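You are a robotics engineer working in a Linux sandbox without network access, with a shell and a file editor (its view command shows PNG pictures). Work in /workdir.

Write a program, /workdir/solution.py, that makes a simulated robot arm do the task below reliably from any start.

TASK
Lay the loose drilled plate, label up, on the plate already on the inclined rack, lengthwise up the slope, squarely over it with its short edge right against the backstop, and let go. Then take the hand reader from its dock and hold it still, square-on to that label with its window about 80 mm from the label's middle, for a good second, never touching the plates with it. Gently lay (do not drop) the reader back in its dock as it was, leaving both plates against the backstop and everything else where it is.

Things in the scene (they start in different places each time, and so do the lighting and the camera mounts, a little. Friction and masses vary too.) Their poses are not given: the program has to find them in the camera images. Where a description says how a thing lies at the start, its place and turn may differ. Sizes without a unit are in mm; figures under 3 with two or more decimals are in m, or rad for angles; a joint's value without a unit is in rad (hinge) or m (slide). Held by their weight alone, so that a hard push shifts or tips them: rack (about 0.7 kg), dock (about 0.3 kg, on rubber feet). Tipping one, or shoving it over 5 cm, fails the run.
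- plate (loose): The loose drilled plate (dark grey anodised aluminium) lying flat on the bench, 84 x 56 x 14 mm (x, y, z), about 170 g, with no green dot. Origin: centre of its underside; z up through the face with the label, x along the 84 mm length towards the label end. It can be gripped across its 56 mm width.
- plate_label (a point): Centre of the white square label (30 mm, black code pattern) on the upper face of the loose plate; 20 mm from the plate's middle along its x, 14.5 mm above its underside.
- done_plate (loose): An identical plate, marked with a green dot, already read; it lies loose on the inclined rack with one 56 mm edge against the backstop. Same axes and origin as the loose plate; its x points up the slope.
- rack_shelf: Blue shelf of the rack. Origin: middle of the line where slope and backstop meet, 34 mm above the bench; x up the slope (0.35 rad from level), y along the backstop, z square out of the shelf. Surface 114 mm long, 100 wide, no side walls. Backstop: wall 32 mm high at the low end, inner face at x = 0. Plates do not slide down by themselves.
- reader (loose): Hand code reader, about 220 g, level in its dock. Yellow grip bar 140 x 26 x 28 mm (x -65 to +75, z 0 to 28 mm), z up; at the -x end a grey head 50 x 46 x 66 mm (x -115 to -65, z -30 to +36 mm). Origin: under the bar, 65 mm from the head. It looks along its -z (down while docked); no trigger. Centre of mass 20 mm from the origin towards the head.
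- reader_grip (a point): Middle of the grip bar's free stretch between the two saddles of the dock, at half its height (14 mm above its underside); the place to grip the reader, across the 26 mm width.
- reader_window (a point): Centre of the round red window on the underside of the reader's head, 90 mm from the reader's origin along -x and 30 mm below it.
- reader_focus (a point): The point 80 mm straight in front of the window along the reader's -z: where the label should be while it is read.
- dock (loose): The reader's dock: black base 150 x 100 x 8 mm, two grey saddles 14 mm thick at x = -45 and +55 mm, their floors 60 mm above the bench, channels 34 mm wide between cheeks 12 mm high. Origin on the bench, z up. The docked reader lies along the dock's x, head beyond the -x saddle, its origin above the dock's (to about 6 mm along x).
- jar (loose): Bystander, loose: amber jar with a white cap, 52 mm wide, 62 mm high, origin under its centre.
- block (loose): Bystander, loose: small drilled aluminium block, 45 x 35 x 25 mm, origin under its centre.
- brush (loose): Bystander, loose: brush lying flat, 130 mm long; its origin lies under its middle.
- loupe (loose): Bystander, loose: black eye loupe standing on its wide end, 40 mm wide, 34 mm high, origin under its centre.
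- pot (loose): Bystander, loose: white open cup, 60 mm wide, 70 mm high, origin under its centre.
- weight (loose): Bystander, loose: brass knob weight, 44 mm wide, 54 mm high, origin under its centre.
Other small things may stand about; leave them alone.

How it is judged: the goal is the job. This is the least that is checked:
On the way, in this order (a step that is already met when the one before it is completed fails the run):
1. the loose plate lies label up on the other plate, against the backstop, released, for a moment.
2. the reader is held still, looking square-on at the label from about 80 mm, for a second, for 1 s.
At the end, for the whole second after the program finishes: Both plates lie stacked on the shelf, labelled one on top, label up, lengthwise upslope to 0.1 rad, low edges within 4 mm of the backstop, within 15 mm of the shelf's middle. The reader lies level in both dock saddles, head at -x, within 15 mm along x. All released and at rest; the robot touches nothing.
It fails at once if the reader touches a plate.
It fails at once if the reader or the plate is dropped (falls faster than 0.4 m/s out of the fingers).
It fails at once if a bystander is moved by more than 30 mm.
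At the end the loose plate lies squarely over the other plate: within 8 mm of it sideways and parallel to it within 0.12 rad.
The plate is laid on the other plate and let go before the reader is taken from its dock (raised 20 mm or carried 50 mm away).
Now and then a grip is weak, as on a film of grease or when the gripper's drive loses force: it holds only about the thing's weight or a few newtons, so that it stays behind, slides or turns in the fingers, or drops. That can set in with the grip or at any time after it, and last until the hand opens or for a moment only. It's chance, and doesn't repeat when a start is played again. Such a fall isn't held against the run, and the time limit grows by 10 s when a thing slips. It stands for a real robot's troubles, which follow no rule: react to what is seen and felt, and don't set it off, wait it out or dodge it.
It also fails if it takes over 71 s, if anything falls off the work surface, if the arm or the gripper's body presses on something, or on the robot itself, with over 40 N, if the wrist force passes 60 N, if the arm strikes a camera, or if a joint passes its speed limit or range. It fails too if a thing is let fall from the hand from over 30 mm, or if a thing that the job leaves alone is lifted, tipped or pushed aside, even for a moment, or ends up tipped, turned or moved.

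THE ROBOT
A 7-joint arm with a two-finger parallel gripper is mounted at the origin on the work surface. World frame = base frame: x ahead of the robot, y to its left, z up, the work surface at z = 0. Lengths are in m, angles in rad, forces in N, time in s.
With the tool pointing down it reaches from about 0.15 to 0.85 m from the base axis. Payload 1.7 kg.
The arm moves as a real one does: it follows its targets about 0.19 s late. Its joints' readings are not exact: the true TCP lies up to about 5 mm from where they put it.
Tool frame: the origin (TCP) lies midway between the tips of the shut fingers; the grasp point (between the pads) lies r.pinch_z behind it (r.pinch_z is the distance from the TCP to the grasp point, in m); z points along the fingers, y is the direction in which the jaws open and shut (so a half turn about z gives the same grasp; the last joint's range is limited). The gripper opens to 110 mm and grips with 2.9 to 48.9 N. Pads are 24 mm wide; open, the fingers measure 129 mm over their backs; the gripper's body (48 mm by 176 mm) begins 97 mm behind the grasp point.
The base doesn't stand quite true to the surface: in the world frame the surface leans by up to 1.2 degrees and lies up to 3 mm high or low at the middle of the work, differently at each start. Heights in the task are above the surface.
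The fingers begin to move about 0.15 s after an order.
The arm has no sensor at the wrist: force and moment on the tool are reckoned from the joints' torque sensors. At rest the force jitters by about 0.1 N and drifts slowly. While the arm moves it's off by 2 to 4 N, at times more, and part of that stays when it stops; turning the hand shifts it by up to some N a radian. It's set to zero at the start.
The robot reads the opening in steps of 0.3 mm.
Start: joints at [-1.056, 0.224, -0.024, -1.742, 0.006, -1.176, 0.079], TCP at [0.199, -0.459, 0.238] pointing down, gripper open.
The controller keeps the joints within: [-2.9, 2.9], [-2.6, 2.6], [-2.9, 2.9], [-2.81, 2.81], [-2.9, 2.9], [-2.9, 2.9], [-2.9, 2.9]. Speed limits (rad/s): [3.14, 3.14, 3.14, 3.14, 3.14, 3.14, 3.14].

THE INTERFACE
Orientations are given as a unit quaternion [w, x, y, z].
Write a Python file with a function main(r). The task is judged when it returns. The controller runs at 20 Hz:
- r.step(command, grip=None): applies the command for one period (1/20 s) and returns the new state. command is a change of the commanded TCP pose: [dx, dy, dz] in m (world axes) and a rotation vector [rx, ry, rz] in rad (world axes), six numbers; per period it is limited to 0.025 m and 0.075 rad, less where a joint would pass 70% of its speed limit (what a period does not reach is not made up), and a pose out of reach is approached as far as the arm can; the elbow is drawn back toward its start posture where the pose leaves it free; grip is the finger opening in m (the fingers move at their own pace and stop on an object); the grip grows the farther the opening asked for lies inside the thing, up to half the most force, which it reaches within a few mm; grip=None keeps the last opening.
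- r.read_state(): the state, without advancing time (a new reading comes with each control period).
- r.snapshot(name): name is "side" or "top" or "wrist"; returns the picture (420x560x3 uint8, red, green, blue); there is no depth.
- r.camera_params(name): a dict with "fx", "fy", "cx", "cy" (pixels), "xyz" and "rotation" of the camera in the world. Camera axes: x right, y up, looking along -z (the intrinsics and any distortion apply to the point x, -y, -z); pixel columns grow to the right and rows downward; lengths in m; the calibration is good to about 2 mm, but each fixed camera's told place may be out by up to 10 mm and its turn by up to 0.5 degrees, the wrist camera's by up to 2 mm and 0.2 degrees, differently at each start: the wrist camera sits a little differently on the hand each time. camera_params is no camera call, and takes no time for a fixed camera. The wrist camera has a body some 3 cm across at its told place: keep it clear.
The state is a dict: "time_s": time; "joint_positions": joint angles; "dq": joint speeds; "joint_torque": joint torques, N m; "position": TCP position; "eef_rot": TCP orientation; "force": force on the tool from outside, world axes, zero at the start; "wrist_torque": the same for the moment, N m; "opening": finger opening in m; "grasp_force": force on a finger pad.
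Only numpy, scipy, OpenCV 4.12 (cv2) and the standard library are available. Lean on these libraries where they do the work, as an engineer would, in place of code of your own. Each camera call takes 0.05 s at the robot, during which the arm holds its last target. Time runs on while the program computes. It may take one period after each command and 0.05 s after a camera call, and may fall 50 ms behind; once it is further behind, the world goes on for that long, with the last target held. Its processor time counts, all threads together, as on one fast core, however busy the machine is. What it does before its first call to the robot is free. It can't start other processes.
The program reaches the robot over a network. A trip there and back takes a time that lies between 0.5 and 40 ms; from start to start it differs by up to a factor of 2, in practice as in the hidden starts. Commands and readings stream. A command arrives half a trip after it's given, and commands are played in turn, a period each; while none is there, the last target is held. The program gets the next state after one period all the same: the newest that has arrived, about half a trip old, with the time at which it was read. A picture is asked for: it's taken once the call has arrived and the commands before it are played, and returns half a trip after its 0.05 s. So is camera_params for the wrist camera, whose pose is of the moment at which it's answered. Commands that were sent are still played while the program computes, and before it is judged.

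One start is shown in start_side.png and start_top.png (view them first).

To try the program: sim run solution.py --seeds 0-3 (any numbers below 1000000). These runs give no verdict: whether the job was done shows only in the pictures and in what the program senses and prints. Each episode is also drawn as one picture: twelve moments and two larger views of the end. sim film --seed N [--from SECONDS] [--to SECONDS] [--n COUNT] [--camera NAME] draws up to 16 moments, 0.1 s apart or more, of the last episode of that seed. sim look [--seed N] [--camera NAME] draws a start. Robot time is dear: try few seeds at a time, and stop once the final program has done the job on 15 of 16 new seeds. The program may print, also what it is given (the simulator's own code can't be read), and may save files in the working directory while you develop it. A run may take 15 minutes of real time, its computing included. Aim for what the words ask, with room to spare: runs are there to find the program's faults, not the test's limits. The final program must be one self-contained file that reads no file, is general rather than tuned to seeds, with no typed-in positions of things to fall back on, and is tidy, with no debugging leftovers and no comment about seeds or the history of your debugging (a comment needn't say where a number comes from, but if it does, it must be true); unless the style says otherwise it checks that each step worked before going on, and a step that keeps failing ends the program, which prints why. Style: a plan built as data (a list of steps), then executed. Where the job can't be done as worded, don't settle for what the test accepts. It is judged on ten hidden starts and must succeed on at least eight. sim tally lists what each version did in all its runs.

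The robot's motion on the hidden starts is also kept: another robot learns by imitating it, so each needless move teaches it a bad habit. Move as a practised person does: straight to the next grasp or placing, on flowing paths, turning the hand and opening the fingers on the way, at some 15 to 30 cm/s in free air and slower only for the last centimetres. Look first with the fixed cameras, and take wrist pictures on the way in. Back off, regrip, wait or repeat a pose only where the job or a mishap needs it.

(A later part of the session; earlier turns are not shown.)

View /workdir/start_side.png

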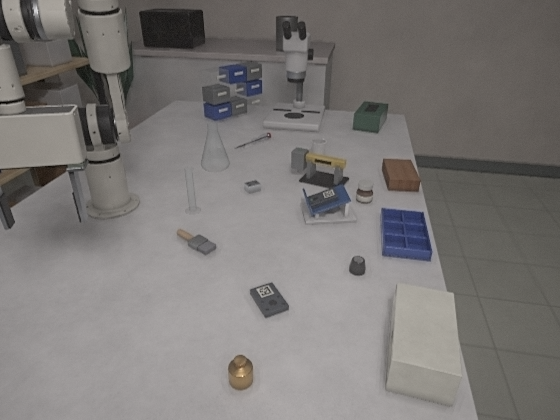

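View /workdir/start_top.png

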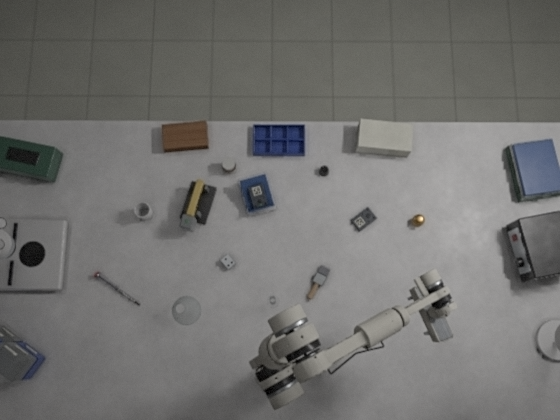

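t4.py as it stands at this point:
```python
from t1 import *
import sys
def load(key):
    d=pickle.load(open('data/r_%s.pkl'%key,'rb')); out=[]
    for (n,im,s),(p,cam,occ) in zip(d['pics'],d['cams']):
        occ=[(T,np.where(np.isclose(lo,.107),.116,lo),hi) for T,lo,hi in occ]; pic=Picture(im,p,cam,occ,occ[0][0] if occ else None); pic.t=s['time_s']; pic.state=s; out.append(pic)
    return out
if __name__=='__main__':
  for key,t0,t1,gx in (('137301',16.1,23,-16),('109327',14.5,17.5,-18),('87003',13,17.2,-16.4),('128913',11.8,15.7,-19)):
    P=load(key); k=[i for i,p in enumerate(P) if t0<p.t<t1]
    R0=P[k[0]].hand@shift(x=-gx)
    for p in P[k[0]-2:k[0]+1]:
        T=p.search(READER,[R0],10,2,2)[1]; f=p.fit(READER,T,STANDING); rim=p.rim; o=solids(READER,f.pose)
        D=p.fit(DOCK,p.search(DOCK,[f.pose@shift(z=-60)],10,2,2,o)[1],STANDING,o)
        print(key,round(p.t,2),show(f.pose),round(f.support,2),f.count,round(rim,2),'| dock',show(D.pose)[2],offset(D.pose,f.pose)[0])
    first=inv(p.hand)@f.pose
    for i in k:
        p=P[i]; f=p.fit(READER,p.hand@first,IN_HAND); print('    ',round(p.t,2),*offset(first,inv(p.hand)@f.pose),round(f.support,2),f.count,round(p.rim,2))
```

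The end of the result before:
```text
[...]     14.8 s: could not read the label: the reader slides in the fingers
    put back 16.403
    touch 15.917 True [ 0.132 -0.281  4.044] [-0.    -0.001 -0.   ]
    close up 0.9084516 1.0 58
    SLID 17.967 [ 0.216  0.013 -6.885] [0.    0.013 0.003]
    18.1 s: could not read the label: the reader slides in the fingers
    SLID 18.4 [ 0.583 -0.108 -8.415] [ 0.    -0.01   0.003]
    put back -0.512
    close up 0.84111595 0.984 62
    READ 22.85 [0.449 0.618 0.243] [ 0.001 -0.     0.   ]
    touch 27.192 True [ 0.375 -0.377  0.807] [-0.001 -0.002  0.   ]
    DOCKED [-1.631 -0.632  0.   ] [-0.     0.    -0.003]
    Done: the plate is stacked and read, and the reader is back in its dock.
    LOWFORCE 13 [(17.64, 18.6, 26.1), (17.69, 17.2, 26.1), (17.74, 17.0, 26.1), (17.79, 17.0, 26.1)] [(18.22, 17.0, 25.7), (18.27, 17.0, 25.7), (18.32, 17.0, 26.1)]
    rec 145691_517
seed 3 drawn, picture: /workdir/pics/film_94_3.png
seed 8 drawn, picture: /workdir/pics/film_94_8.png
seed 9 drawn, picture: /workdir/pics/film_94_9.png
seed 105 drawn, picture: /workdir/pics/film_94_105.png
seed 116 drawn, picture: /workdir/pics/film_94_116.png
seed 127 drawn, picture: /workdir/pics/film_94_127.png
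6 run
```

```bash
cd /workdir; awk '/^seed 9: ran/{p=1} p' last.log | sed -n '18,50p' | cut -c1-150; cat > t9.py <<'E'
from t4 import *
P=[p for p in load('145691_517') if 13.6<p.t<15.2]; ims=[]
p=P[0]
for p in P:
    T=p.hand@shift(x=19); 
    for sp in ((3,3,.2,.007,.007,.05),IN_HAND,IN_HAND):
        f=p.fit(READER_BAR,T,sp); T=f.pose; print(round(p.t,2),*offset(p.hand,T),round(f.support,2),f.count,p.rim)
    ims.append(draw(p,[(READER_BAR,T,())])[150:1260,700:1050])
cv2.imwrite('z.png',np.hstack(ims)[...,::-1])
E
python3 t9.py
```

View /workdir/z.png

```text
    touch 9.925 True [ 0.557 -0.745  0.026] [-0.001 -0.002  0.   ]
    stop 10.625 False [-0.188 -0.296 14.381] [-0.    -0.002  0.001]
    11.008 plate [-0.032  0.228  0.761] [ 0.001  0.006 -0.002] 0.932 88
    11.008 shelf [-0.948 -0.21   0.268] [-0.007  0.003  0.002] 1.0 62
    STACK [ 0.695 -0.032  1.017] [ 0.008  0.001 -0.003]
    12.933 reader [ 3.124  0.455 -6.511] [-0.001  0.003  0.054] 0.736 72
    12.933 dock [ 3.011 -1.55   1.943] [ 0.002 -0.002 -0.01 ] 0.848 66
       reader in dock [-2.934  1.617 -1.94 ] [-0.002  0.002  0.01 ]
    13.317 reader [ 0.143 -1.116 -0.604] [-0.004 -0.     0.004] 1.0 107
    13.317 dock [ 1.278 -0.302 -2.836] [ 0.    -0.002  0.004] 0.833 72
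       reader in dock [-3.95   0.827  2.239] [-0.004  0.001  0.01 ]
    closed 14.217 0.026 24.444 [ 0.012 -0.439  0.786] [-0.001 -0.001  0.001]
    take [-0.97  -0.677  0.004] [ 0.    -0.001  0.002] 0.788 33
    side 0.254
    14.683 held [-0.733  0.057  2.951] [ 0.     0.032 -0.   ] 1.0 31 24.445 7.444
    SLID 14.683 [-0.733  0.057  2.951] [ 0.     0.032 -0.   ]
    14.8 s: could not read the label: the reader slides in the fingers
    15.117 held [0.07  0.009 0.29 ] [ 0.    -0.003  0.   ] 1.0 31 24.445 0.146
    put back 16.403
    touch 15.917 True [ 0.132 -0.281  4.044] [-0.    -0.001 -0.   ]
    close up 0.9084516 1.0 58
    16.65 reader [ 0.222 -0.19   0.865] [-0.01  -0.016  0.001] 1.0 58
    16.65 dock [-1.183 -0.743  2.311] [-0.001  0.002 -0.001] 0.837 49
       reader in dock [-2.234  1.317  2.525] [0.001 0.002 0.013]
    FOUND reader [0.583 0.119 0.055] [ 0.321  0.002 -0.001]
    closed 17.508 0.026 24.427 [0.088 0.064 0.184] [-0.    -0.001  0.001]
    take [-0.66   0.157  0.238] [ 0.     0.018 -0.001] 0.879 33
    side -0.133
    17.967 held [ 0.216  0.013 -6.885] [0.    0.013 0.003] 0.917 36 17.002 9.767
    SLID 17.967 [ 0.216  0.013 -6.885] [0.    0.013 0.003]
    18.1 s: could not read the label: the reader slides in the fingers
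    18.4 held [ 0.583 -0.108 -8.415] [ 0.    -0.01   0.003] 0.939 33 17.002 12.423
    SLID 18.4 [ 0.583 -0.108 -8.415] [ 0.    -0.01   0.003]
14.3 [19.    -0.218 -0.   ] [ 0.    -0.     0.002] 0.59 34 -0.015680335203280257
14.3 [19.    -0.221 -0.09 ] [ 0.    -0.001  0.002] 0.59 34 -0.007462419566595329
14.3 [19.    -0.22  -0.134] [ 0.    -0.002  0.002] 0.59 34 -0.003656623937254894
14.68 [19.    0.04  0.  ] [-0.    -0.     0.002] 0.56 32 0.0029902224257902428
14.68 [19.     0.044 -0.011] [-0.    -0.002  0.002] 0.56 32 -0.0010043166829453239
14.68 [19.     0.043 -0.005] [-0.    -0.002  0.002] 0.56 32 0.00041503923576179173
15.12 [19.     0.005 -0.001] [0.    0.    0.003] 0.56 32 -0.015894970664104797
15.12 [19.    -0.003  0.032] [0.    0.004 0.003] 0.56 32 0.002619569878127957
15.12 [19.     0.001 -0.019] [0.    0.003 0.003] 0.56 32 -0.004088292374155074
```

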